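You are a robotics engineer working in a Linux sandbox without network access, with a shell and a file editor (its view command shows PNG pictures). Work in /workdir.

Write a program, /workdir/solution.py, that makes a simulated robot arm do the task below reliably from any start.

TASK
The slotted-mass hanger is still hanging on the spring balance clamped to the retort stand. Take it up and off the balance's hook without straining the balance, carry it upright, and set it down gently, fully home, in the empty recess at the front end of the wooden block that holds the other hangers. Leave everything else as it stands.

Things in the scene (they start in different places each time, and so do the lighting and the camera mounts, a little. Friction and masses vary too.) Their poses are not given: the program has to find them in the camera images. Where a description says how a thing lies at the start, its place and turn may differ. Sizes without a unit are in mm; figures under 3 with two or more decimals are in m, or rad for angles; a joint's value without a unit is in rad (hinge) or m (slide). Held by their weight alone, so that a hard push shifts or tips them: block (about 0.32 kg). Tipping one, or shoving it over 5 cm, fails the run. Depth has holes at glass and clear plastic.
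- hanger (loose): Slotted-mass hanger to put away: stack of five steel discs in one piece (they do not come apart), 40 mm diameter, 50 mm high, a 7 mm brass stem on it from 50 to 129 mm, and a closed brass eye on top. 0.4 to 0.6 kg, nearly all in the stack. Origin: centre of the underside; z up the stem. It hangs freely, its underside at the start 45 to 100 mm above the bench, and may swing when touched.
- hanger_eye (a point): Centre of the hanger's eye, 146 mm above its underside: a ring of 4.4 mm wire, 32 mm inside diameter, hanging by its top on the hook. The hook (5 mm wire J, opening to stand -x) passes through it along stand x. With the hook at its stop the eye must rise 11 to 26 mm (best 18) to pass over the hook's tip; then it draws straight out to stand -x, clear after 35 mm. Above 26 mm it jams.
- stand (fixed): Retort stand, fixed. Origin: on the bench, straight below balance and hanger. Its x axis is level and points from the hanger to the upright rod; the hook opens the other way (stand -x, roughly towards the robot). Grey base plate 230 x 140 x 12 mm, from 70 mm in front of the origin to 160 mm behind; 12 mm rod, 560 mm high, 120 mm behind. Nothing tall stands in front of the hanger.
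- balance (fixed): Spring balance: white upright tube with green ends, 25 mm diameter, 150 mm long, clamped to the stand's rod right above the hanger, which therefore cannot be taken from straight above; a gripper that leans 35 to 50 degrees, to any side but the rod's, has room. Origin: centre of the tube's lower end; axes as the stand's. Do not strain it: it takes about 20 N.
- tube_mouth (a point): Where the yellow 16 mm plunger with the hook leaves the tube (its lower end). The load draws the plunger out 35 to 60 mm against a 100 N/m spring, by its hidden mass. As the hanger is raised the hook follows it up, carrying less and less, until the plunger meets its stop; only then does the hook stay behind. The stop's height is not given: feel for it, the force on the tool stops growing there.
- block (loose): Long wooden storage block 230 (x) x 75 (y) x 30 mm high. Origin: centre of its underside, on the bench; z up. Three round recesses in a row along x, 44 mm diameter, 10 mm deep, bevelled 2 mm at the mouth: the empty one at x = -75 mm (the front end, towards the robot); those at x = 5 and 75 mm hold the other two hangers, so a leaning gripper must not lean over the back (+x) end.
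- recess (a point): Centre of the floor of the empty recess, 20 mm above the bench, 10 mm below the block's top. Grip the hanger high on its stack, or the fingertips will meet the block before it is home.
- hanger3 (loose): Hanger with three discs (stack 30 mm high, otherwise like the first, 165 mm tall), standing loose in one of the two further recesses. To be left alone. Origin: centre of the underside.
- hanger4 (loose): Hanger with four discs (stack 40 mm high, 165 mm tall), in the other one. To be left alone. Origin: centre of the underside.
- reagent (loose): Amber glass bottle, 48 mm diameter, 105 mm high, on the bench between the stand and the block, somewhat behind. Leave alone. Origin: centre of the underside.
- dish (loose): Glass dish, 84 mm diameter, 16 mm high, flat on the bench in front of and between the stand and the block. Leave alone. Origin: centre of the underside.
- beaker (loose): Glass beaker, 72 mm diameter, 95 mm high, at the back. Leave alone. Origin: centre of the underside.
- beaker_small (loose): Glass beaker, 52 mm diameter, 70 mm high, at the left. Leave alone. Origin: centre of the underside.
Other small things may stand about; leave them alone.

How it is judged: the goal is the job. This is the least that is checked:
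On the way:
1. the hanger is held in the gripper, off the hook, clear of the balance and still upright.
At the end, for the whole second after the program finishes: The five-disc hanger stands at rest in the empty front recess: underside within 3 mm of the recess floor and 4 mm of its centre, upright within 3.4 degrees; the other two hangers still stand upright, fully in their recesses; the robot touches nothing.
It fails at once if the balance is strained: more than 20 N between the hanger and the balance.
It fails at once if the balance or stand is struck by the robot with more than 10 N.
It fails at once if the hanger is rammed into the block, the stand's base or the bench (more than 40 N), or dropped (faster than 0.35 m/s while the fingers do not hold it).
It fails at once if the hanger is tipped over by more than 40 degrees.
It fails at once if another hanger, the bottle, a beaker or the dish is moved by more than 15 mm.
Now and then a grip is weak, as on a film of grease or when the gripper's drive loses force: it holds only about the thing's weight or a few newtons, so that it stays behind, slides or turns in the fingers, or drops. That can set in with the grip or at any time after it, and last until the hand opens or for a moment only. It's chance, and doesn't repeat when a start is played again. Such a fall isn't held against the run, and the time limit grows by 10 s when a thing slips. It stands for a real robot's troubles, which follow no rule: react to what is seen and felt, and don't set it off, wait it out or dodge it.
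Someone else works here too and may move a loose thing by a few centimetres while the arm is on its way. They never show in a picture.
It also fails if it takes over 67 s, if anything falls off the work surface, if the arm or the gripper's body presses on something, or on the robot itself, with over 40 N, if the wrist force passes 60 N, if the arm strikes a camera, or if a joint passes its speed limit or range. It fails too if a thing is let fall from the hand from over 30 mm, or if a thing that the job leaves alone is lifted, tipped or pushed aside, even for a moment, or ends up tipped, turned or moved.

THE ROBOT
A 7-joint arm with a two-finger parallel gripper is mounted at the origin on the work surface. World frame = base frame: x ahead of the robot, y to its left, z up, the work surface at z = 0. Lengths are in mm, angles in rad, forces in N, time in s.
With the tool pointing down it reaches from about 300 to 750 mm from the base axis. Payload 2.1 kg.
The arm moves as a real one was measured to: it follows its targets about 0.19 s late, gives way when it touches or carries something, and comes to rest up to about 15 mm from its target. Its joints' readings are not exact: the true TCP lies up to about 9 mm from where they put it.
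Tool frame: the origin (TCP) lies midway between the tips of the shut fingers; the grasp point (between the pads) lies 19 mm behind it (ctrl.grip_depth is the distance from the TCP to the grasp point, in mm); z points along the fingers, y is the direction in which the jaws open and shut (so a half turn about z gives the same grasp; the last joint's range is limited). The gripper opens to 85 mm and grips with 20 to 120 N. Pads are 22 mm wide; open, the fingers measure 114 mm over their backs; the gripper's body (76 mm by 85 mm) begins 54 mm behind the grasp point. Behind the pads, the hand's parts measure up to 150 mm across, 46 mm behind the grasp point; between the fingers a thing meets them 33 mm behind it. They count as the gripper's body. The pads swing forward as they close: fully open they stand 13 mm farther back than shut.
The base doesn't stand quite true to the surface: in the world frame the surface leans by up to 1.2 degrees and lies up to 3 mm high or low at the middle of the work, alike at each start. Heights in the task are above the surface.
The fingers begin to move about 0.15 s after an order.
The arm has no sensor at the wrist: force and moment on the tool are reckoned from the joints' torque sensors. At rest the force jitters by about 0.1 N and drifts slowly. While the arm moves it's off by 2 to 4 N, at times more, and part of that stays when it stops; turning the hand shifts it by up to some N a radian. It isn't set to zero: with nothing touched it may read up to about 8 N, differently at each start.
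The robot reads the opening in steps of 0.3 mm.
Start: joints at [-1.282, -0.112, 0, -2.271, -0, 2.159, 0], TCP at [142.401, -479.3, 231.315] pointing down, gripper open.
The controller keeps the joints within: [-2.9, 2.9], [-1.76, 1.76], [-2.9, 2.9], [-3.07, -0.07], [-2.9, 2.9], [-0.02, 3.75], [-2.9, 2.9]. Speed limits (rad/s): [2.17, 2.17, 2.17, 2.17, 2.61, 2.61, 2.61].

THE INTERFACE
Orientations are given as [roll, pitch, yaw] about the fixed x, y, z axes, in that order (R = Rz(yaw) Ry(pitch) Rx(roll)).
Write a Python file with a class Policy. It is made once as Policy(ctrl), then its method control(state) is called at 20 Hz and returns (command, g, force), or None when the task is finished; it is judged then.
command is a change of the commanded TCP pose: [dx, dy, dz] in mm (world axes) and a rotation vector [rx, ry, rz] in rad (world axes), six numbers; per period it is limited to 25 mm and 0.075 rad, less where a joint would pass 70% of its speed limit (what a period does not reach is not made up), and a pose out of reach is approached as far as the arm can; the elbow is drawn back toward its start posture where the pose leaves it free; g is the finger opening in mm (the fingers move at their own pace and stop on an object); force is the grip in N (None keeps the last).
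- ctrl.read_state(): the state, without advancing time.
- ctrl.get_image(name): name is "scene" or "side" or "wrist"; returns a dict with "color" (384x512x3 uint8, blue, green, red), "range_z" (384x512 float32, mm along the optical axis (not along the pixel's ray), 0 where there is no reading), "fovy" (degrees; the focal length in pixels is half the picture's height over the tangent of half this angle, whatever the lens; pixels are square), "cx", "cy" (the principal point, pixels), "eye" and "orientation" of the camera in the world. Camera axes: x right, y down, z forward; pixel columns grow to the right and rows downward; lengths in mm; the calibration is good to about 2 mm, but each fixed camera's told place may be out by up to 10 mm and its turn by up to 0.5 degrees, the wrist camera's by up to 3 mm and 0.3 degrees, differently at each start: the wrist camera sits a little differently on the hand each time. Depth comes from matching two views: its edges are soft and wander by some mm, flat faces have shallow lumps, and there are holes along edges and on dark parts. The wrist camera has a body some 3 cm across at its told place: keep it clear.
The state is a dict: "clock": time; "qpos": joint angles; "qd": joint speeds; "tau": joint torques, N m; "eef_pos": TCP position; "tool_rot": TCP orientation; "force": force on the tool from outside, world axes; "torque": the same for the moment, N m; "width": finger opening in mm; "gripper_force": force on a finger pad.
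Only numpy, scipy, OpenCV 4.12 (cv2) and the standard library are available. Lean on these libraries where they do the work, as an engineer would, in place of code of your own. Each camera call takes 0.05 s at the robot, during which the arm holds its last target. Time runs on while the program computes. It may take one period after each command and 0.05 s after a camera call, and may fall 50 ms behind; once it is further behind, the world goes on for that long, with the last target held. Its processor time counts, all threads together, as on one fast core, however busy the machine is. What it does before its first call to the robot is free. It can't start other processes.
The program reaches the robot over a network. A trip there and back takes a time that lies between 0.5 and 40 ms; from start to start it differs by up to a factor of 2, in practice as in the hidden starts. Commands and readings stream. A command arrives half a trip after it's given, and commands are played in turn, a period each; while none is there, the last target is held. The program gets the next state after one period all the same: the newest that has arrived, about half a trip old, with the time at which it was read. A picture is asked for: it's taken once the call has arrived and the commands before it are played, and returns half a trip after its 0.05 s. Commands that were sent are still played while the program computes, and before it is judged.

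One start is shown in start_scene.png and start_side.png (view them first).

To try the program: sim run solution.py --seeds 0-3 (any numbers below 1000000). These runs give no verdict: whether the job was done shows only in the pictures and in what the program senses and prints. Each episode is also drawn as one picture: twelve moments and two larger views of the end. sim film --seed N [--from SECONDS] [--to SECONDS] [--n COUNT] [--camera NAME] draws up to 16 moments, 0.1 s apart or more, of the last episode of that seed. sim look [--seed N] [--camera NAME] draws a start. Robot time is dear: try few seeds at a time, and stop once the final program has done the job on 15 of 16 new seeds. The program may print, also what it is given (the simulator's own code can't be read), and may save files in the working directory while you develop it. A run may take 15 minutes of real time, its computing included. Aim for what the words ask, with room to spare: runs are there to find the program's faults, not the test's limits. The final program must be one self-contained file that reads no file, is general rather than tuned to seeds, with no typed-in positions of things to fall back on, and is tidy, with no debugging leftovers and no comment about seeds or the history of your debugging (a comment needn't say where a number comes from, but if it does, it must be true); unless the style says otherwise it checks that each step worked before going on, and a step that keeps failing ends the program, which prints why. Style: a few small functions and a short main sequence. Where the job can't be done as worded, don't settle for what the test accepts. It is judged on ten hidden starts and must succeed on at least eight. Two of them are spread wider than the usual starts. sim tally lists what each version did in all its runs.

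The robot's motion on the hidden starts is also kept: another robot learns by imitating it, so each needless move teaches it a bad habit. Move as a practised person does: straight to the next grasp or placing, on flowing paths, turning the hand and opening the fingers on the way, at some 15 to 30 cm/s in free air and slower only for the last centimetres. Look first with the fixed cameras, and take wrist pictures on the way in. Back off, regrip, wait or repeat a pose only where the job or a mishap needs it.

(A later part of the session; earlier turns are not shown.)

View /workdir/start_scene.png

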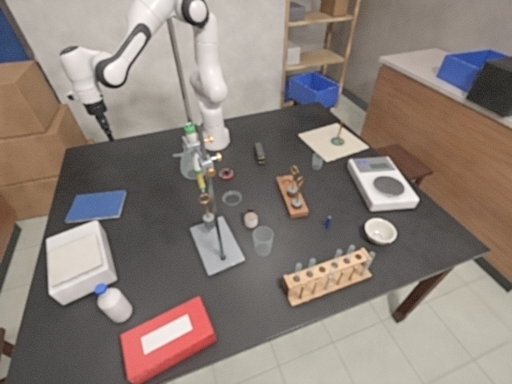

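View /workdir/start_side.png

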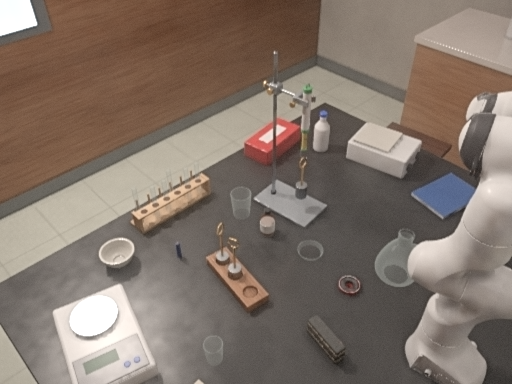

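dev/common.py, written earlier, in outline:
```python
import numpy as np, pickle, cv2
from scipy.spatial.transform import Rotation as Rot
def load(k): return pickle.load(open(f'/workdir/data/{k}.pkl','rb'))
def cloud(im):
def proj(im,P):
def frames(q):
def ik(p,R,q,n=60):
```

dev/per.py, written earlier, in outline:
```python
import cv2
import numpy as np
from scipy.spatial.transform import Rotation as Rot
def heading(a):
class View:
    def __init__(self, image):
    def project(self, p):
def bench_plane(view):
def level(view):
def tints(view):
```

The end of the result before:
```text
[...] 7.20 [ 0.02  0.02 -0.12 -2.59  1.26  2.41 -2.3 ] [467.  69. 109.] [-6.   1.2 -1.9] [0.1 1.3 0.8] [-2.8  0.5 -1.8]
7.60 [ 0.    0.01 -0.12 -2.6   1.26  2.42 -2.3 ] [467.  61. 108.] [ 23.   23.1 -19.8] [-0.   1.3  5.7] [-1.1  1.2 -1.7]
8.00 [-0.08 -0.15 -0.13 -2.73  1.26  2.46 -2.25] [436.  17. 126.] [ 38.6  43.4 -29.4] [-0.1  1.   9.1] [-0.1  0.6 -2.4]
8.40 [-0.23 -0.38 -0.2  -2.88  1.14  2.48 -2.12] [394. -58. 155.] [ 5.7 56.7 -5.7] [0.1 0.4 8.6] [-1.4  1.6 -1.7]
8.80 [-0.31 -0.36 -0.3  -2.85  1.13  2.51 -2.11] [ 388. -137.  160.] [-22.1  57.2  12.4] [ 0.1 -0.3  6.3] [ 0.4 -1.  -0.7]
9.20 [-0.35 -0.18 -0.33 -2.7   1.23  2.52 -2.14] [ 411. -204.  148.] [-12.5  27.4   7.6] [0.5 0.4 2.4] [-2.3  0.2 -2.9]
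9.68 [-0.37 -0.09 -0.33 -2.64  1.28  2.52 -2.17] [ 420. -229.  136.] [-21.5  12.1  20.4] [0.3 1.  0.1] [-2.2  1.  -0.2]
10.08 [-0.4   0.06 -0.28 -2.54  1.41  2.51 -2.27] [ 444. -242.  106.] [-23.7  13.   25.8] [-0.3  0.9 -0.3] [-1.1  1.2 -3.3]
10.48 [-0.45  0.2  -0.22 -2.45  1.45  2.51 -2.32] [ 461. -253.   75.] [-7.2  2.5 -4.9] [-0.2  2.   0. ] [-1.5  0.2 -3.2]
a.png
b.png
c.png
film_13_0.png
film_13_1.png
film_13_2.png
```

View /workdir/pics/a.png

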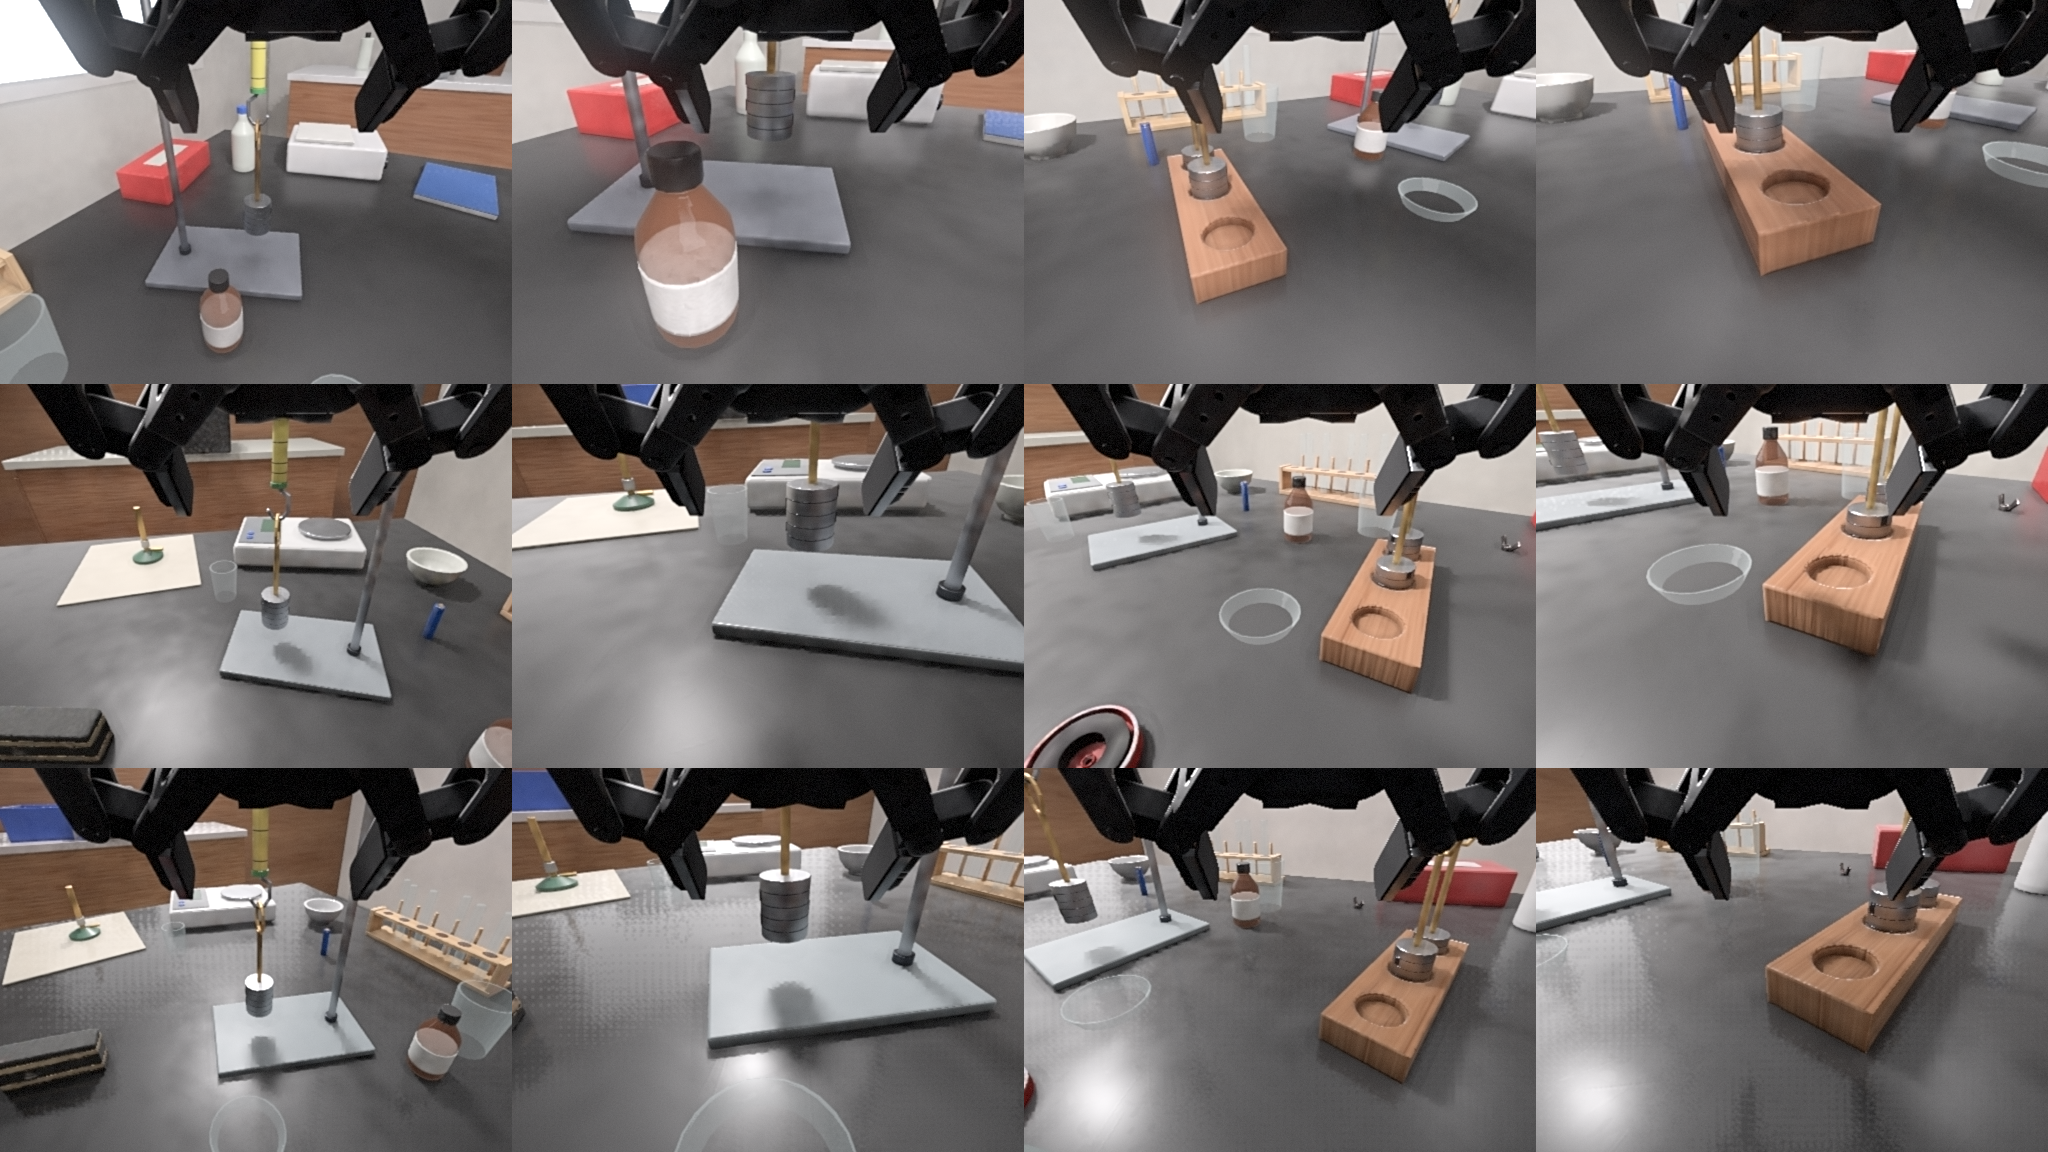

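```bash
cd /workdir; cat > dev/v7.py <<'E'
from common import *
from per import *
np.set_printoptions(precision=2,suppress=True,linewidth=190)
t=[]
for k in('pr0','pr1','pr2'):
    d=load(k); r=[]
    for i in(0,1,2,3,6,7):
        v=View(d['im'][i][1]); c=bench_plane(v); st=d['im'][i][2]
        R=Rot.from_euler('xyz',st['tool_rot']).as_matrix()
        print(k,i,np.degrees(c[:2]),(c@[*v.eye[:2],1]).round(1),(c@[500,0,1]).round(1),R.T@(v.eye-st['eef_pos']))
        h=v.points[...,2]-v.points[...,:2]@c[:2]-c[2]
        if i in(1,3,6,7):
            o=cv2.applyColorMap(np.clip((h+5)*(14 if i<3 else 6) if i!=3 else h*1.7,0,255).astype('uint8'),cv2.COLORMAP_TURBO); o[~v.valid]=0
            r.append(o[::-1,::-1])
    t.append(np.hstack(r))
cv2.imwrite('/workdir/pics/a.png',np.vstack(t))
E
python3 dev/v7.py
```

View /workdir/pics/a.png

```text
pr0 0 [-0.26 -0.11] 7.7 8.0 [ -83.37   -8.88 -142.33]
pr0 1 [-0.23 -0.12] 7.6 7.9 [ -83.98  -11.14 -142.33]
pr0 2 [-0.16 -0.05] 5.6 5.7 [ -82.75  -10.61 -147.1 ]
pr0 3 [-0.14 -0.05] 5.7 5.8 [ -83.95  -11.09 -143.  ]
pr0 6 [0.14 0.26] 10.0 9.2 [ -82.48   -8.21 -142.51]
pr0 7 [0.18 0.3 ] 10.0 8.8 [ -84.06  -11.2  -142.74]
pr1 0 [0.85 0.27] 6.9 8.3 [ -84.73  -12.92 -143.8 ]
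pr1 1 [0.85 0.28] 6.9 8.2 [ -84.1   -11.17 -142.58]
pr1 2 [0.95 0.51] 7.6 8.1 [ -83.05  -11.77 -146.44]
pr1 3 [0.94 0.53] 7.6 7.9 [ -84.13  -11.15 -142.59]
pr1 6 [ 0.45 -0.25] 4.7 5.5 [ -82.97  -13.65 -142.92]
pr1 7 [ 0.4  -0.23] 4.0 4.3 [ -84.07  -11.15 -142.61]
pr2 0 [0.21 0.03] 5.7 6.3 [ -84.82  -13.07 -144.32]
pr2 1 [0.22 0.03] 5.7 6.3 [ -84.09  -11.17 -142.55]
pr2 2 [0.35 0.22] 5.7 6.7 [ -82.85  -11.9  -146.97]
pr2 3 [0.36 0.24] 5.7 6.6 [ -84.11  -11.16 -142.56]
pr2 6 [-0.06 -0.09] 3.9 3.2 [ -82.91  -14.68 -143.43]
pr2 7 [-0.1 -0.1] 3.1 2.3 [ -84.07  -11.13 -142.69]
```

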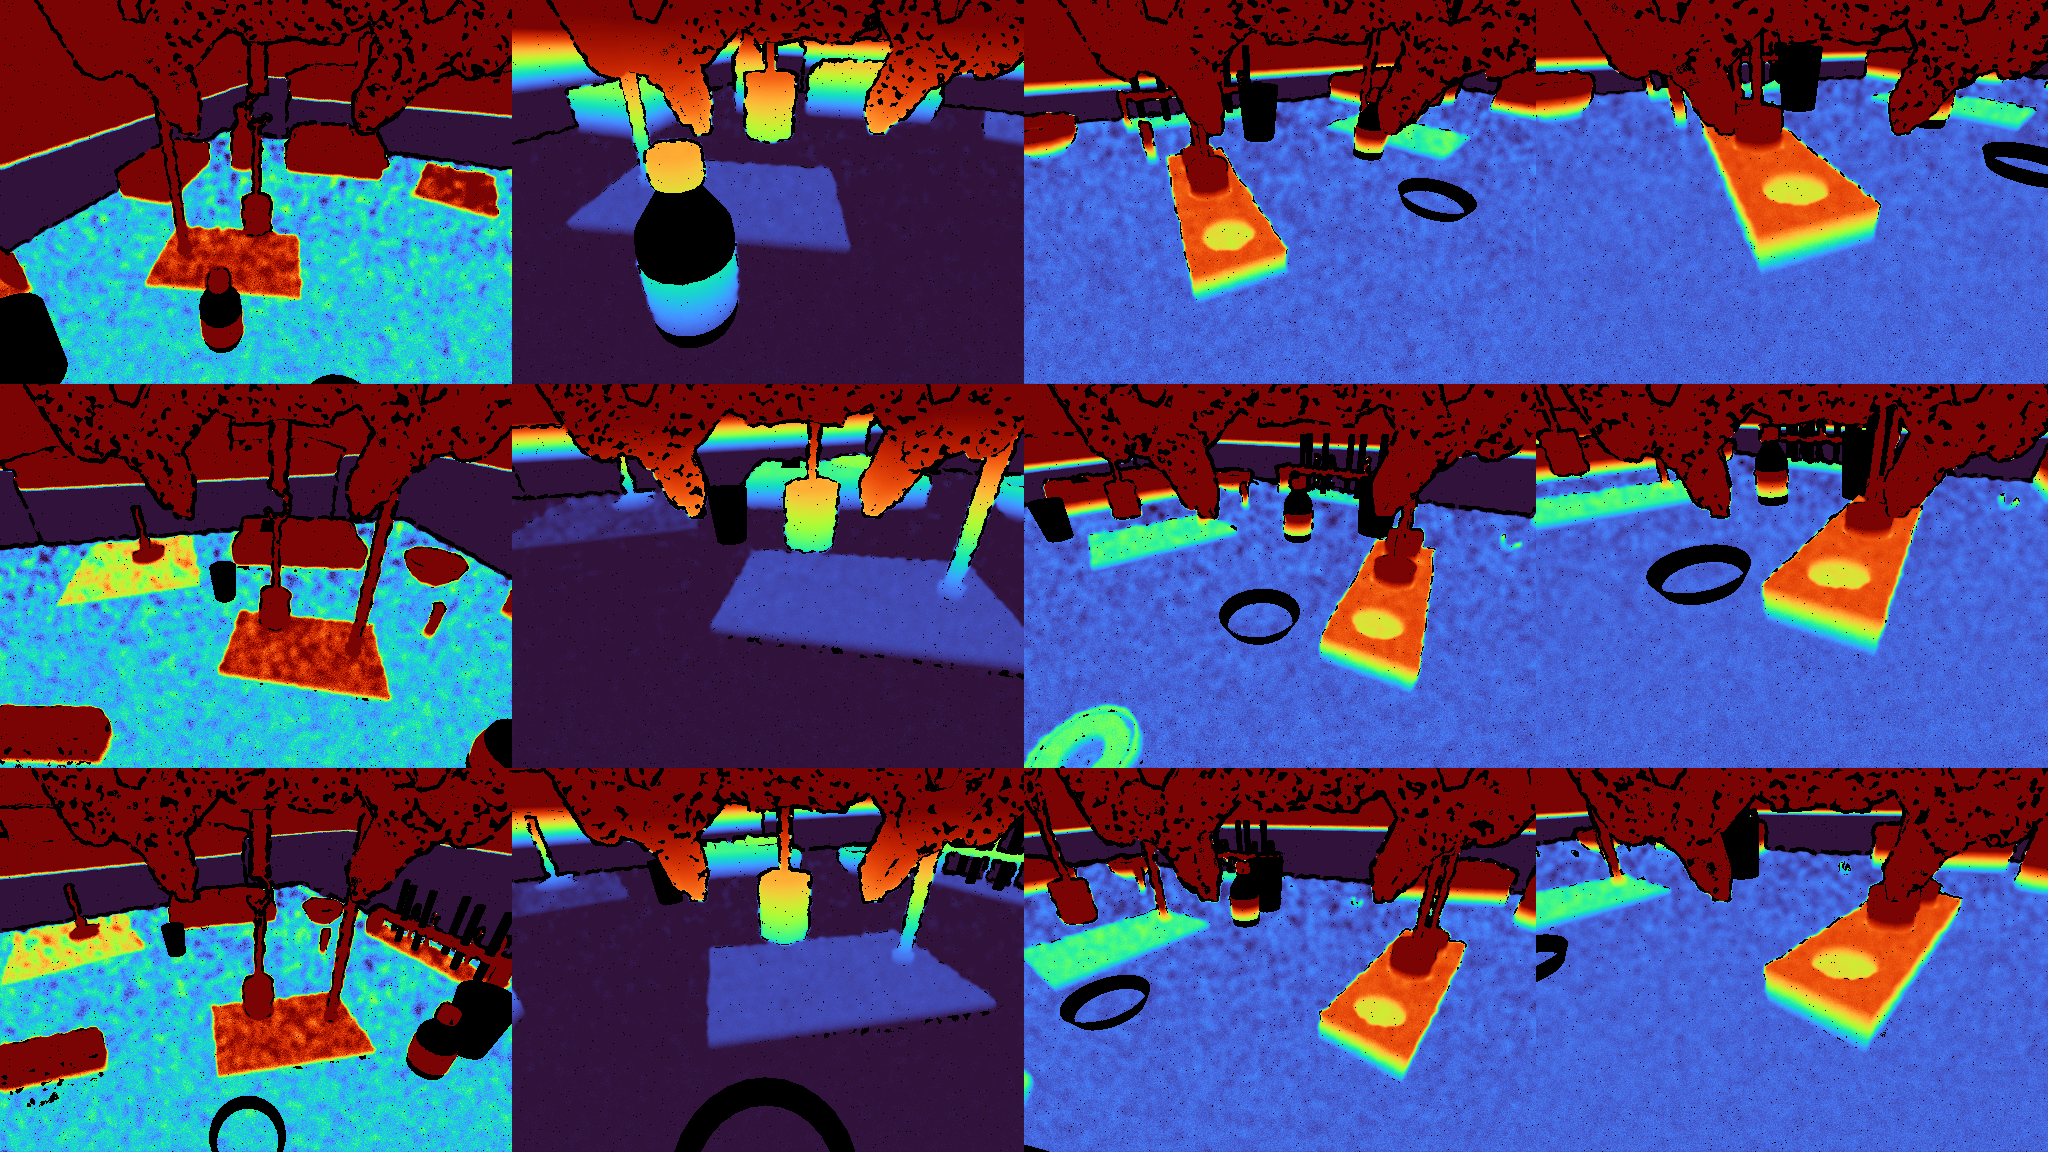

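```bash
cd /workdir; cat > dev/v8.py <<'E'
from common import *
np.set_printoptions(precision=3,suppress=True,linewidth=190)
for k in('pr0','pr1','pr2'):
    L=load(k)['log']; t=np.array([s['clock'] for s,r in L]); p=np.array([s['eef_pos'] for s,r in L]); r=np.array([r[:3] for s,r in L])
    res=[]
    for d in np.arange(0.05,.3,.02):
        for tau in(0.01,.04,.08,.12,.16):
            tt=np.arange(0,t[-1],.005); x=r[np.clip(np.searchsorted(t,tt-d)-1,0,None)]
            from scipy.signal import lfilter
            a=np.exp(-.005/tau); y=lfilter([1-a],[1,-a],x-x[0],axis=0)+x[0]
            e=p-np.array([np.interp(t,tt,y[:,i]) for i in range(3)]).T
            res.append((np.diff(e[::4],axis=0).std().round(2),e.std(0).round(1).tolist(),round(d,2),tau))
    print(k,sorted(res)[:3], np.unique(np.diff(t).round(3)))
    # IK model
    Q=np.array([s['qpos'] for s,r in L])
    for mode in('all','q3','q13'):
      for g in(0.005,.01,.02,.03,.05,.1):
        q=Q0.copy(); out=[]
        for s,ref in L:
            R=Rot.from_euler('xyz',s['tool_rot']).as_matrix()
            for it in range(2):
                F=np.array(frames(q)); T=F[-1]; tc=T[:3,3]+280.4*T[:3,2]
                J=np.vstack([np.cross(F[:,:3,2],tc-F[:,:3,3]).T/1000,F[:,:3,2].T])
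                e=np.r_[(s['eef_pos']-tc)/1000,Rot.from_matrix(R@T[:3,:3].T).as_rotvec()]
                Ji=np.linalg.pinv(J); w={'all':np.ones(7),'q3':np.eye(7)[2],'q13':np.eye(7)[2]+np.eye(7)[0]}[mode]
                q=q+Ji@e+(it==0)*g*(np.eye(7)-Ji@J)@((Q0-q)*w)
            out.append(q)
        print('  ',mode,g,abs(np.array(out)-Q).max().round(2),end='')
      print()
E
python3 dev/v8.py
```

```text
pr0 [(np.float64(1.95), [5.4, 4.4, 3.1], np.float64(0.25), 0.01), (np.float64(1.96), [5.6, 5.3, 2.9], np.float64(0.27), 0.01), (np.float64(1.97), [5.5, 4.4, 3.3], np.float64(0.23), 0.04)] [0.05  0.125 0.133 0.267 0.383]
   all 0.005 1.74   all 0.01 1.75   all 0.02 1.87   all 0.03 1.9   all 0.05 1.92   all 0.1 1.99
   q3 0.005 1.71   q3 0.01 1.71   q3 0.02 1.7   q3 0.03 0.24   q3 0.05 0.59   q3 0.1 1.02
   q13 0.005 1.71   q13 0.01 1.71   q13 0.02 1.71   q13 0.03 1.71   q13 0.05 1.7   q13 0.1 0.67
pr1 [(np.float64(1.86), [5.5, 4.1, 3.0], np.float64(0.19), 0.08), (np.float64(1.88), [5.3, 4.2, 3.0], np.float64(0.15), 0.12), (np.float64(1.88), [5.5, 4.0, 2.9], np.float64(0.23), 0.04)] [0.05  0.117 0.25  0.333]
   all 0.005 0.31   all 0.01 0.45   all 0.02 0.61   all 0.03 0.72   all 0.05 0.85   all 0.1 0.99
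   q3 0.005 0.18   q3 0.01 0.17   q3 0.02 0.17   q3 0.03 0.17   q3 0.05 0.18   q3 0.1 0.22
   q13 0.005 0.42   q13 0.01 0.59   q13 0.02 0.72   q13 0.03 0.8   q13 0.05 0.88   q13 0.1 0.92
pr2 [(np.float64(1.97), [5.4, 4.9, 2.9], np.float64(0.21), 0.08), (np.float64(1.97), [5.6, 5.1, 2.9], np.float64(0.29), 0.01), (np.float64(1.99), [5.3, 4.8, 3.0], np.float64(0.17), 0.12)] [0.05  0.133 0.283 0.367]
   all 0.005 0.16   all 0.01 0.28   all 0.02 0.41   all 0.03 0.51   all 0.05 0.61   all 0.1 0.69
   q3 0.005 0.11   q3 0.01 0.12   q3 0.02 0.15   q3 0.03 0.17   q3 0.05 0.2   q3 0.1 0.24
   q13 0.005 0.28   q13 0.01 0.45   q13 0.02 0.6   q13 0.03 0.67   q13 0.05 0.74   q13 0.1 0.78
```

```bash
cd /workdir; cat > dev/part1.py <<'E'
"""Take the hanger off the spring balance and stand it in the block's empty recess.

Units: mm, rad, N, s. A pose is [x, y, z, roll, pitch, yaw] of the grasp point,
with all angles zero for a hand that points straight down.
"""
from collections import deque

import cv2
import numpy as np
from scipy.optimize import least_squares
from scipy.spatial.transform import Rotation as Rot

DT = 0.05
Z = np.array([0.0, 0.0, 1.0])
DOWN = Rot.from_euler("x", np.pi)
LEAN = np.radians(41)
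GRIP_HEIGHT = 37.0      # grasp point above the hanger's underside
GRIP_FORCE = 80.0


class Failure(Exception):
    """A step could not be done; the message says why."""


def heading(angle):
    return np.array([np.cos(angle), np.sin(angle), 0.0])


def bearing(point):
    return np.arctan2(point[1], point[0])


def tilt(a, b):
    """The shortest rotation that takes unit vector a to unit vector b."""
    return Rot.align_vectors([b], [a])[0]


def make_pose(point, rot):
    return np.r_[point, (rot * DOWN).as_euler("xyz")]


def rotation(pose):
    return Rot.from_euler("xyz", pose[3:]) * DOWN


def shifted(pose, offset):
    return pose + np.r_[offset, 0, 0, 0]


def leaning(point, azimuth, up=Z, lean=LEAN):
    """Pose with level jaws and the fingers pointing down and along azimuth."""
    return make_pose(point, tilt(Z, up) * Rot.from_euler("xyz", [0, -lean, azimuth]) * DOWN)


# ---------------------------------------------------------------- perception

class View:
    """One picture as coloured world points with their heights above the bench."""

    def __init__(self, image, stride=1):
        self.depth = image["range_z"]
        self.eye = np.asarray(image["eye"], float)
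        self.rot = Rot.from_euler("xyz", image["orientation"])
        self.focal = len(self.depth) / 2 / np.tan(np.radians(image["fovy"]) / 2)
        self.centre = np.array([image["cx"], image["cy"]])
        v, u = stride * np.array(np.nonzero(self.depth[::stride, ::stride]))
        rays = np.c_[(np.c_[u, v] - self.centre) / self.focal, np.ones(len(u))]
        self.points = self.eye + (rays * self.depth[v, u, None]) @ self.rot.as_matrix().T
        self.plane = fit_bench(self.points)
        self.up = np.r_[-self.plane[:2], 1] / np.hypot(1, np.hypot(*self.plane[:2]))
        self.height = self.points[:, 2] - self.bench(self.points)
        b, g, r = cv2.GaussianBlur(image["color"], (0, 0), 0.7)[v, u].T.astype(float)
        self.bright = (b + g + r) / 3
        self.green = (g - np.maximum(r, b)) / (b + g + r + 30) > 0.05
        self.warm = (r - b) / (b + g + r + 30) > 0.08

    def bench(self, points):
        return points[..., :2] @ self.plane[:2] + self.plane[2]

    def near(self, point, radius):
        return ((self.points[:, :2] - point[:2]) ** 2).sum(1) < radius ** 2


def fit_bench(points):
    """Coefficients of the bench's plane z = a x + b y + c."""
    p = points[::max(1, len(points) // 6000)]
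    p = p[(abs(p[:, 2]) < 40) & (abs(p[:, 0] - 520) < 350) & (abs(p[:, 1]) < 550)]
    if len(p) < 100:
        raise Failure("the bench is not in the picture")
    terms = np.c_[p[:, :2], np.ones(len(p))]
    plane = np.array([0, 0, np.percentile(p[:, 2], 35)])
    for tolerance in (10, 7, 5, 4, 3):
        near = abs(terms @ plane - p[:, 2]) < tolerance
        plane = np.linalg.lstsq(terms[near], p[near, 2], rcond=None)[0]
    return plane


def match_rectangle(points, size, yaws, cell=4.0):
    """Centre, yaw and score (1 at best) of the rectangle that the points fill, seen from above."""
    if len(points) < 50:
        return np.zeros(3), 0.0, 0.0
    corner = points[:, :2].min(0)
    index = ((points[:, :2] - corner) / cell).astype(int)
    grid = np.zeros(index.max(0) + 1, np.float32)
    grid[index[:, 0], index[:, 1]] = 1
    grid = cv2.morphologyEx(grid, cv2.MORPH_CLOSE, np.ones((3, 3)))
    x, y = np.mgrid[-38:39, -38:39] * cell
    matches = []
    for yaw in yaws:
        c, s, _ = heading(yaw)
        outside = np.maximum(abs(c * x + s * y) - size[0] / 2, abs(c * y - s * x) - size[1] / 2)
        kernel = (2.0 * (outside < 0) - (outside < 16)) / (outside < 0).sum()
        _, score, _, at = cv2.minMaxLoc(cv2.filter2D(grid, -1, kernel, borderType=cv2.BORDER_CONSTANT))
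        matches.append((np.r_[corner + (np.array(at[::-1]) + 0.5) * cell, 0], yaw, score))
    return max(matches, key=lambda match: match[2])


def rescaled(view, chosen):
    """Chosen points of a fixed camera, its range error removed by putting the bench at z = 0."""
    middle = np.array([550.0, 0.0])
    return view.eye + (view.points[chosen] - view.eye) * view.eye[2] / (view.eye[2] - view.bench(middle))


def in_reach(view):
    return (abs(view.points[:, 0] - 570) < 300) & (abs(view.points[:, 1]) < 520)


def survey_stand(views):
    """Origin and yaw of the stand: the pale plate below the balance's green ends."""
    ends = np.vstack([rescaled(v, in_reach(v) & v.green & (v.height > 250)) for v in views])
    if len(ends) < 4:
        raise Failure("the balance is not in the pictures")
    balance, plate = np.median(ends, 0), []
    for v in views:
        around = v.near(balance + [45, 0, 0], 190) & (abs(v.height - 8) < 14)
        pale = cv2.threshold(v.bright[around].astype(np.uint8), 0, 255, cv2.THRESH_OTSU)[0]
        plate.append(rescaled(v, around & (v.bright > pale) & (v.height > 4)))
    centre, yaw, score = match_rectangle(np.vstack(plate), (230, 140), np.radians(np.arange(-60, 61, 2)))
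    origin = centre - 45 * heading(yaw)
    if score < 0.4 or np.hypot(*(origin - balance)[:2]) > 50:
        raise Failure("the stand's plate is not below the balance")
    return origin, yaw


def survey_block(views):
    """The point of the bench below the empty recess, and the block's yaw."""
    wood = np.vstack([rescaled(v, in_reach(v) & v.warm & (abs(v.height - 28) < 14)) for v in views])
    centre, yaw, score = match_rectangle(wood, (230, 75), np.radians(np.arange(-60, 61, 4)))
    if score < 0.3:
        raise Failure("the block is not in the pictures")
    return centre - 75 * heading(yaw), yaw


def box_distance(*excess):
    """Signed distance to a convex solid, from the distances beyond its perpendicular faces."""
    excess = np.array(excess)
    return np.linalg.norm(np.maximum(excess, 0), axis=0) + np.minimum(excess.max(0), 0)


def fit_surface(distance, guess):
    """Parameters that put the points on a surface, and the share that ends up within 1.5 mm."""
    guess = least_squares(distance, guess, loss="soft_l1", f_scale=1.0, max_nfev=12, ftol=1e-3).x
    fit = least_squares(distance, guess, loss="cauchy", f_scale=0.6, max_nfev=12, ftol=1e-3)
    return fit.x, np.mean(abs(fit.fun) < 1.5)


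def thinned(points, count=900):
    return points[::max(1, len(points) // count)]


def fit_hanger(view, chosen):
    """Underside centre and axis of the hanger among the chosen points, or None."""
    points = thinned(view.points[chosen])
    if len(points) < 60:
        return None

    def axis_of(p):
        axis = view.up + [p[3] / 50, p[4] / 50, 0]
        return axis / np.linalg.norm(axis)

    def distance(p):
        along = (points - p[:3]) @ axis_of(p)
        radial = np.linalg.norm(points - p[:3] - np.outer(along, axis_of(p)), axis=1)
        return np.minimum(box_distance(radial - 20, abs(along) - 25), box_distance(radial - 3.5, 25 - along))

    middle = np.median(points, 0)
    middle += 14 * heading(bearing(middle - view.eye))
    p, share = fit_surface(distance, np.r_[middle[:2], np.percentile(points[:, 2], 3) + 24, 0, 0])
    view.share = share
    return (p[:3] - 25 * axis_of(p), axis_of(p)) if share > 0.6 else None


def fit_block(view, recess, yaw):
    """Centre of the empty recess's floor and the block's yaw, or None, from a wrist picture."""
    wood = view.warm & view.near(recess + 75 * heading(yaw), 190) & (abs(view.height - 19) < 15)
    centre, yaw, score = match_rectangle(view.points[wood & (view.height > 17)], (230, 75),
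                                         yaw + np.radians(np.arange(-24, 25, 4)))
    if score < 0.25:
        return None
    points = thinned(np.c_[view.points[:, :2], view.height][wood & view.near(centre - 75 * heading(yaw), 75)], 2000)

    def distance(p):
        turn = p[3] / 50
        x, y, z = ((points - p[:3]) @ np.array([heading(turn), heading(turn + np.pi / 2), Z]).T).T
        solid = box_distance(abs(x - 75) - 115, abs(y) - 37.5, z - 10)
        radial = np.hypot(x, y)
        return np.maximum(solid, -np.minimum(box_distance(radial - 22, -z), box_distance((radial - z - 14) / 2 ** 0.5, -z)))

    p, share = fit_surface(distance, np.r_[(centre - 75 * heading(yaw))[:2], 20, 50 * yaw])
    view.share = share
    return (p[:3] + view.bench(p) * Z, p[3] / 50) if share > 0.8 else None
E
cat > dev/v9.py <<'E'
from common import *
from part1 import *
import time
np.set_printoptions(precision=2,suppress=True,linewidth=190)
for k in range(10):
    d=load(f'cap{k}'); t0=time.process_time(); V=[View(d[n]) for n in('side','scene')]
    print(survey_stand(V),survey_block(V),round(time.process_time()-t0,2))
t=[]
def circ(c,r,up): 
    a=np.linspace(0,6.283,60); return c+tilt(Z,up).apply(np.c_[r*np.cos(a),r*np.sin(a),0*a])
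def crop(im,c,curves,h=50):
    u,v=proj(im,c).astype(int); o=cv2.resize(cv2.getRectSubPix(im['color'],(2*h+1,2*h+1),(float(u),float(v))),None,fx=3,fy=3,interpolation=cv2.INTER_CUBIC)
    for C in curves:
        for p in (proj(im,C)-[u-h,v-h]+.5)*3-.5: cv2.circle(o,tuple(p.round().astype(int).tolist()),0,(0,255,0),1)
    return o[::-1,::-1]
for k in('pr0','pr1','pr2'):
    d=load(k); S,sy,B,by=d['sv']; r=[]
    for i in(0,1,2,3,6,7):
        im=d['im'][i][1]; t0=time.process_time(); v=View(im,2 if i>3 else 1); t1=time.process_time()
        if i<4:
            f=fit_hanger(v,v.near(S,42)&(abs(v.height-100)<70)); print(k,i,f,np.degrees(f[1]-v.up),v.share,end=' ')
            r.append(crop(im,f[0]+25*Z,[circ(f[0],20,f[1]),circ(f[0]+50*f[1],20,f[1])]))
        else:
            f=fit_block(v,B,by); print(k,i,f,v.share,end=' ')
            r.append(crop(im,f[0]+10*Z,[circ(f[0]+10*v.up,24,v.up),circ(f[0],22,v.up)]))
        print('t %.3f %.3f'%(t1-t0,time.process_time()-t1))
    t.append(np.hstack(r))
cv2.imwrite('/workdir/pics/a.png',np.vstack(t))
E
OMP_NUM_THREADS=1 OPENBLAS_NUM_THREADS=1 python3 dev/v9.py
```

View /workdir/pics/a.png

```text
(array([478.21, 308.12,   0.  ]), np.float64(-0.3490658503988659)) (array([ 483.45, -113.33,    0.  ]), np.float64(0.20943951023931956)) 0.18
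(array([ 640.07, -175.79,    0.  ]), np.float64(0.3141592653589793)) (array([500.65, 233.16,   0.  ]), np.float64(-0.06981317007977318)) 0.16
(array([ 457.38, -147.91,    0.  ]), np.float64(-0.13962634015954636)) (array([471.94, 347.47,   0.  ]), np.float64(-0.2792526803190927)) 0.16
(array([ 667.37, -273.57,    0.  ]), np.float64(0.06981317007977318)) (array([396.66, 270.56,   0.  ]), np.float64(-0.20943951023931956)) 0.15
(array([663.43, 134.57,   0.  ]), np.float64(-0.2792526803190927)) (array([ 548.39, -150.35,    0.  ]), np.float64(-0.13962634015954636)) 0.19
(array([504.22, 135.44,   0.  ]), np.float64(-0.3141592653589793)) (array([ 475.06, -259.8 ,    0.  ]), np.float64(-0.2792526803190927)) 0.15
(array([ 644.97, -250.66,    0.  ]), np.float64(0.20943951023931956)) (array([447.6 , 272.38,   0.  ]), np.float64(0.0)) 0.16
(array([ 610.33, -193.39,    0.  ]), np.float64(-0.20943951023931956)) (array([479.96, 287.82,   0.  ]), np.float64(0.2792526803190927)) 0.15
(array([566.66, 222.52,   0.  ]), np.float64(0.24434609527920614)) (array([ 555.56, -236.51,    0.  ]), np.float64(0.0)) 0.15
(array([524.21, 291.07,   0.  ]), np.float64(-0.06981317007977318)) (array([ 460.63, -169.44,    0.  ]), np.float64(-0.13962634015954636)) 0.15
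pr0 0 (array([ 645.96, -183.29,   77.64]), array([-0.02, -0.  ,  1.  ])) [-1.67 -0.28 -0.02] 0.7554709800190295 t 0.016 0.016
pr0 1 (array([ 644.97, -183.84,   77.04]), array([-0.01, -0.01,  1.  ])) [-1.02 -0.74 -0.01] 0.7920398009950249 t 0.019 0.014
pr0 2 (array([ 644.04, -183.01,   75.33]), array([0.02, 0.01, 1.  ])) [ 1.    0.44 -0.01] 0.8928928928928929 t 0.018 0.014
pr0 3 (array([ 644.41, -182.49,   75.31]), array([ 0.  , -0.01,  1.  ])) [ 0.   -0.49 -0.  ] 0.9294225481209899 t 0.020 0.014
pr0 6 (array([503.69, 235.23,  30.17]), np.float64(-0.046379653127972695)) 0.9507205950720595 t 0.006 0.022
pr0 7 (array([504.39, 235.12,  29.94]), np.float64(-0.04737200336987237)) 0.9726434730895034 t 0.006 0.024
pr1 0 (array([496.04, 289.46,  63.32]), array([-0.03,  0.05,  1.  ])) [-0.82  2.87 -0.08] 0.7542972699696663 t 0.022 0.016
pr1 1 (array([496.71, 290.33,  63.94]), array([-0.05,  0.02,  1.  ])) [-2.11  1.29 -0.08] 0.7730923694779116 t 0.019 0.021
pr1 2 (array([494.6 , 294.37,  64.07]), array([-0.03, -0.  ,  1.  ])) [-0.68  0.24 -0.01] 0.8974358974358975 t 0.020 0.014
pr1 3 (array([494.16, 294.47,  64.19]), array([-0.02, -0.  ,  1.  ])) [-0.21  0.28 -0.  ] 0.9135538954108858 t 0.020 0.013
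pr1 6 (array([ 501.61, -124.03,   25.92]), np.float64(0.17006214535758854)) 0.952112676056338 t 0.007 0.022
pr1 7 (array([ 500.86, -123.47,   24.7 ]), np.float64(0.17203749714609823)) 0.9754098360655737 t 0.006 0.027
pr2 0 (array([493.17, 117.61,  59.83]), array([0.03, 0.01, 1.  ])) [ 1.87  0.61 -0.03] 0.7175379426644182 t 0.018 0.014
pr2 1 (array([494.12, 117.39,  59.87]), array([-0.01,  0.02,  1.  ])) [-0.5   1.24 -0.02] 0.7799511002444988 t 0.020 0.015
pr2 2 (array([495.91, 121.69,  60.95]), array([-0.01, -0.  ,  1.  ])) [-0.47  0.05 -0.  ] 0.8876595744680851 t 0.017 0.013
pr2 3 (array([495.73, 121.94,  60.61]), array([-0.01, -0.01,  1.  ])) [-0.15 -0.1  -0.  ] 0.8916046758767269 t 0.018 0.014
pr2 6 (array([ 476.7 , -275.95,   23.56]), np.float64(-0.30182542378141997)) 0.9478021978021978 t 0.006 0.021
pr2 7 (array([ 476.07, -276.56,   22.58]), np.float64(-0.29174826258880154)) 0.9711744863538792 t 0.006 0.024
```

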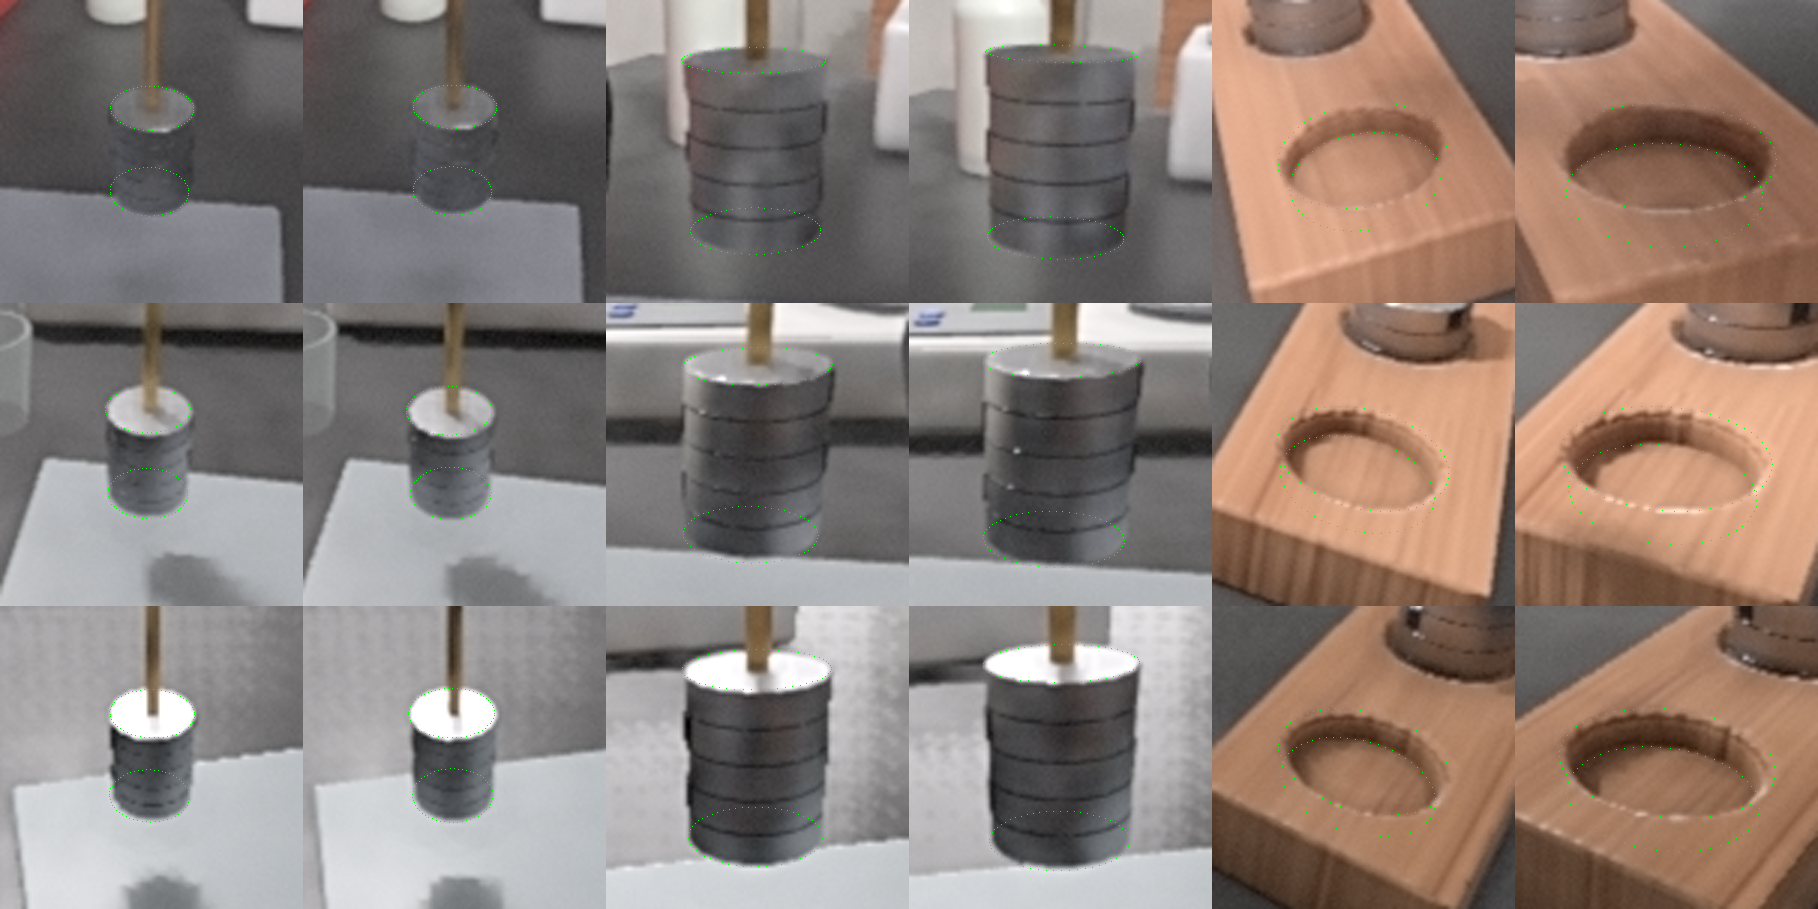

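```bash
cd /workdir; cat > dev/part2.py <<'E'


# -------------------------------------------------------------------- motion

class Arm:
    """Streams smooth moves and integrates away the arm's tracking error.

    Its moves are generators that yield one command per control period.
    """
    SCALE = np.array([1, 1, 1, 220, 220, 220.0])    # mm of path that a unit of each coordinate counts for
    ACCELERATION = 550.0
    LAG = 0.26

    def __init__(self, ctrl, state):
        self.ctrl = ctrl
        self.sense(state)
        self.target, self.sent = self.pose.copy(), self.pose.copy()
        self.velocity, self.trim = np.zeros(6), np.zeros(6)
        self.history = deque([(state["clock"], self.pose.copy())], 20)
        self.opening = 85.0
        self.gain = np.full(6, 0.1)

    def sense(self, state):
        rot = Rot.from_euler("xyz", state["tool_rot"])
        self.pose = make_pose(state["eef_pos"] - self.ctrl.grip_depth * rot.apply(Z), rot)
        self.state, self.force = state, np.asarray(state["force"])

    def tip(self, pose):
        return pose[:3] + self.ctrl.grip_depth * rotation(pose).apply(Z)

    def step(self, velocity):
        """Advance the target for one period, changing its velocity smoothly toward the given one."""
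        change = velocity - self.velocity
        self.velocity += change * min(1, self.ACCELERATION * DT / (np.linalg.norm(change) + 1e-9))
        self.target = self.target + self.velocity * DT / self.SCALE
        self.history.append((self.state["clock"], self.target))
        times, poses = map(np.array, zip(*self.history))
        due = np.array([np.interp(self.state["clock"] - self.LAG, times, p) for p in poses.T])
        self.trim += self.gain * np.clip((due - self.pose) * self.SCALE, -8, 8) / self.SCALE
        before, self.sent = self.sent, self.target + self.trim
        turn = (rotation(self.sent) * rotation(before).inv()).as_rotvec()
        return np.r_[self.tip(self.sent) - self.tip(before), turn], self.opening, GRIP_FORCE

    def toward(self, goal, speed):
        gap = (goal - self.target) * self.SCALE
        length = np.linalg.norm(gap) + 1e-9
        return self.step(gap / length * min(speed, np.sqrt(1.2 * self.ACCELERATION * length), length / (2 * DT)))

    def distance(self, goal):
        return np.linalg.norm((goal - self.target) * self.SCALE)

    def move(self, goal, speed=260, within=0.5):
        """Head for goal; with a large `within` the next move rounds the corner without stopping."""
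        while self.distance(goal) > within:
            yield self.toward(goal, speed)

    def wait(self, seconds):
        for _ in range(round(seconds / DT)):
            yield self.step(np.zeros(6))

    def settle(self, goal, tolerance=1.2, patience=1.0):
        for _ in range(round(patience / DT)):
            if np.linalg.norm((goal - self.pose)[:3]) < tolerance:
                return
            yield self.toward(goal, 60)
E
cat > dev/exp1.py <<'E'

class Policy:
    def __init__(s,c): s.c=c; s.arm=None
    def control(s,st):
        if s.arm is None: s.arm=Arm(s.c,st); s.g=s.main(s.arm)
        s.arm.sense(st)
        return next(s.g,None)
    def look(s,stride=1): return View(s.c.get_image('wrist'),stride)
    def main(s,arm):
        V=[View(s.c.get_image(n)) for n in('side','scene')]
        S,sy=survey_stand(V); B,by=survey_block(V)
        sg=1 if S[1]>B[1] else -1
        b=bearing(S); r=np.hypot(*S[:2]); az=b+sg*np.radians(np.interp(r,[500,680],[50,25]))
        look=leaning(S-150*heading(az)+240*Z,az)
        if sg<0:
            yield from arm.move(leaning((r-180)*heading(b-.1)+260*Z,az,lean=.6*LEAN),within=70)
        yield from arm.move(look,within=50)
        v=s.look(); H,_=fit_hanger(v,v.near(S,55)&(abs(v.height-100)<70))
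        g=leaning(H+GRIP_HEIGHT*v.up,az,v.up)
        yield from arm.move(shifted(g,-55*heading(az)+30*Z),within=15)
        v=s.look(); H,_=fit_hanger(v,v.near(H,35)&(abs(v.points[:,2]-H[2]-30)<45))
        g=leaning(H+GRIP_HEIGHT*v.up,az,v.up)
        yield from arm.move(g,100)
        yield from arm.settle(g)
        mark('close',g=g,H=H,sy=sy); s.look()
        arm.opening=0
        yield from arm.wait(1.0)
        s.look(); yield from arm.wait(.2); mark('lift')
        f=[]
        while arm.pose[2]<g[2]+100:
            yield arm.toward(shifted(g,120*v.up),30)
            f.append(arm.force[2])
            if len(f)>20 and f[-1]<np.mean(f[-8:-3])-2.5: break
        mark('jam')
        top=shifted(g,(arm.pose[2]-g[2]-9)*v.up)
        yield from arm.move(top,60); yield from arm.wait(.5); s.look(); mark('out')
        out=shifted(top,-60*heading(sy))
        yield from arm.move(out,60); yield from arm.wait(.5); s.look(); s.c.get_image('side'); mark('carry')
        bb=bearing(B); a2=bb+sg*np.radians(50); rb=np.hypot(*B[:2])
        yield from arm.move(leaning((rb-45)*heading(bb+sg*120/rb)+165*Z,a2+sg*.25),within=50)
        pre=leaning(B-35*heading(by)+125*Z,a2)
        yield from arm.move(pre,within=20)
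        v=s.look(2); print(fit_block(v,B,by),v.share); B,by=fit_block(v,B,by)
        pre=leaning(B+(GRIP_HEIGHT+35)*Z,a2,v.up)
        yield from arm.move(pre,120,within=5)
        v=s.look(2); print(fit_block(v,B,by),v.share); B,by=fit_block(v,B,by)
        pre=leaning(B+(GRIP_HEIGHT+16)*Z,a2,v.up)
        yield from arm.move(pre,60); yield from arm.settle(pre,.7)
        v=s.look(); print(fit_block(v,B,by),v.share); B,by=fit_block(v,B,by)
        h=fit_hanger(v,v.near(arm.pose,26)&(v.height>33)&(v.points[:,2]<arm.pose[2]+40)&(abs((v.points-arm.pose[:3])@heading(a2+np.pi/2))<16)); print(h,v.share,arm.pose)
        pre=shifted(arm.pose,B+14*v.up-h[0]); pre[3:]=arm.target[3:]
        yield from arm.move(pre,30); yield from arm.settle(pre,.6); mark('down',B=B,pre=pre)
        f0=arm.force[2]
        while arm.force[2]<f0+9 and arm.target[2]>pre[2]-24:
            yield arm.toward(shifted(pre,-30*v.up),20)
        mark('open'); arm.gain[:]=0; s.look()
        arm.opening=65
        yield from arm.wait(.6)
        yield from arm.move(shifted(arm.target,-60*heading(a2)+50*Z),150); yield from arm.wait(.3)
        v=s.look(); print(fit_block(v,B,by),fit_hanger(v,v.near(B,30)&(abs(v.height-65)<32)))
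E
cat > dev/wrap.py <<'E'

import pickle as _pk, traceback as _tb
_D=dict(log=[],im=[],marks=[]); _P=Policy
def mark(name,**k): _D['marks'].append((name,len(_D['log']),k))
class _C:
    def __init__(s,c): s.c=c; s.grip_depth=c.grip_depth
    def read_state(s): return s.c.read_state()
    def get_image(s,n):
        im=s.c.get_image(n); _D['im'].append((n,im,len(_D['log']))); return im
class Policy:
    def __init__(s,c): s.p=_P(_C(c))
    def save(s):
        key='%d'%(_D['im'][0][1]['eye'][0]*-1000)
        _pk.dump(_D,open(f'/workdir/data/r{key}.pkl','wb')); print('saved r'+key)
    def control(s,st):
        try: r=s.p.control(st)
        except Exception: print(_tb.format_exc()); r=None
        a=s.p.arm; _D['log'].append((st,a.target.copy(),a.pose.copy(),a.trim.copy(),a.opening))
        if r is None: s.save()
        return r
E
sed -i 's/(b + g + r + 30) > 0.08/(b + g + r + 30) > 0.1/' dev/part1.py
cat dev/part1.py dev/part2.py dev/exp1.py dev/wrap.py > dev/run.py; sim run dev/run.py --seeds 0-2
```

```text
seed 0: ran (22.87 s, 0.13 s of it while the program computed)
  peaks (forces smoothed over 0.04 s; joint_speed as a share of its limit): {'wrist_N': 7.84, 'joint_speed': 0.34}
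  printed:
    (array([ 502.0409675 , -123.66231407,   25.84917919]), np.float64(0.17083536375645572)) 0.962416578854935
    (array([ 500.85465378, -123.77405236,   24.74002922]), np.float64(0.17893303257391918)) 0.9669626998223801
    (array([ 500.80686504, -124.04392897,   24.48082886]), np.float64(0.17468785339506684)) 0.9723303069606571
    (array([ 502.51325443, -120.60918899,   40.07854537]), array([-0.01722824, -0.02791952,  0.9994617 ])) 0.9792122538293216 [ 5.03408348e+02 -1.22784910e+02  7.47302509e+01  1.82718843e-03
     -7.29155005e-01  6.37458292e-01]
    (array([ 499.66835745, -124.04982732,   23.83473417]), np.float64(0.17500724469028647)) (array([ 500.68806793, -125.69186459,   23.38726077]), array([-0.01679537,  0.01513128,  0.99974445]))
    saved r177870
seed 1: ran (22.0 s, 0.17 s of it while the program computed)
  peaks (forces smoothed over 0.04 s; joint_speed as a share of its limit): {'wrist_N': 10.19, 'joint_speed': 0.71}
  printed:
    (array([501.05772565, 236.21763755,  28.30119023]), np.float64(-0.043275489662403056)) 0.9699201964395334
    (array([501.86459501, 236.61146718,  28.57429086]), np.float64(-0.04118443285177755)) 0.9643393393393394
    (array([501.79778392, 236.56303325,  28.24506039]), np.float64(-0.044302704006860365)) 0.9638172772501131
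    (array([499.44604231, 236.7732691 ,  44.51808037]), array([-0.0058469 , -0.00198274,  0.99998094])) 0.9864300626304802 [ 5.01973578e+02  2.36807872e+02  8.14421577e+01 -7.50067006e-03
     -7.17345522e-01 -4.26709224e-01]
    None (array([503.52956318, 238.58282966,  28.40244772]), array([-0.00287681,  0.00659503,  0.99997411]))
    saved r178093
seed 2: ran (22.88 s, 0.23 s of it while the program computed)
  peaks (forces smoothed over 0.04 s; joint_speed as a share of its limit): {'wrist_N': 14.56, 'joint_speed': 0.35}
  printed:
    (array([ 477.23012044, -276.20751811,   23.53559015]), np.float64(-0.2999589883196148)) 0.967125860989355
    (array([ 476.09962218, -276.8687908 ,   22.65707445]), np.float64(-0.2984820478895044)) 0.9692167022249314
    (array([ 475.97402672, -276.98144003,   22.45070626]), np.float64(-0.2965162445571627)) 0.9615199615199616
    (array([ 479.53628678, -276.17760621,   37.31984471]), array([-0.0099135 , -0.00398795,  0.99994291])) 0.9744094488188977 [ 4.79098437e+02 -2.77581977e+02  7.24407695e+01  5.66589233e-03
     -7.21562855e-01  3.58201745e-01]
    (array([ 474.18266046, -276.65168437,   21.87656216]), np.float64(-0.29462323120591516)) (array([ 473.42055308, -276.61983398,   21.43332331]), array([0.00293995, 0.00273383, 0.99999194]))
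    saved r180565
seed 0 drawn, picture: /workdir/pics/film_16_0.png
seed 1 drawn, picture: /workdir/pics/film_16_1.png
seed 2 drawn, picture: /workdir/pics/film_16_2.png
3 run
```

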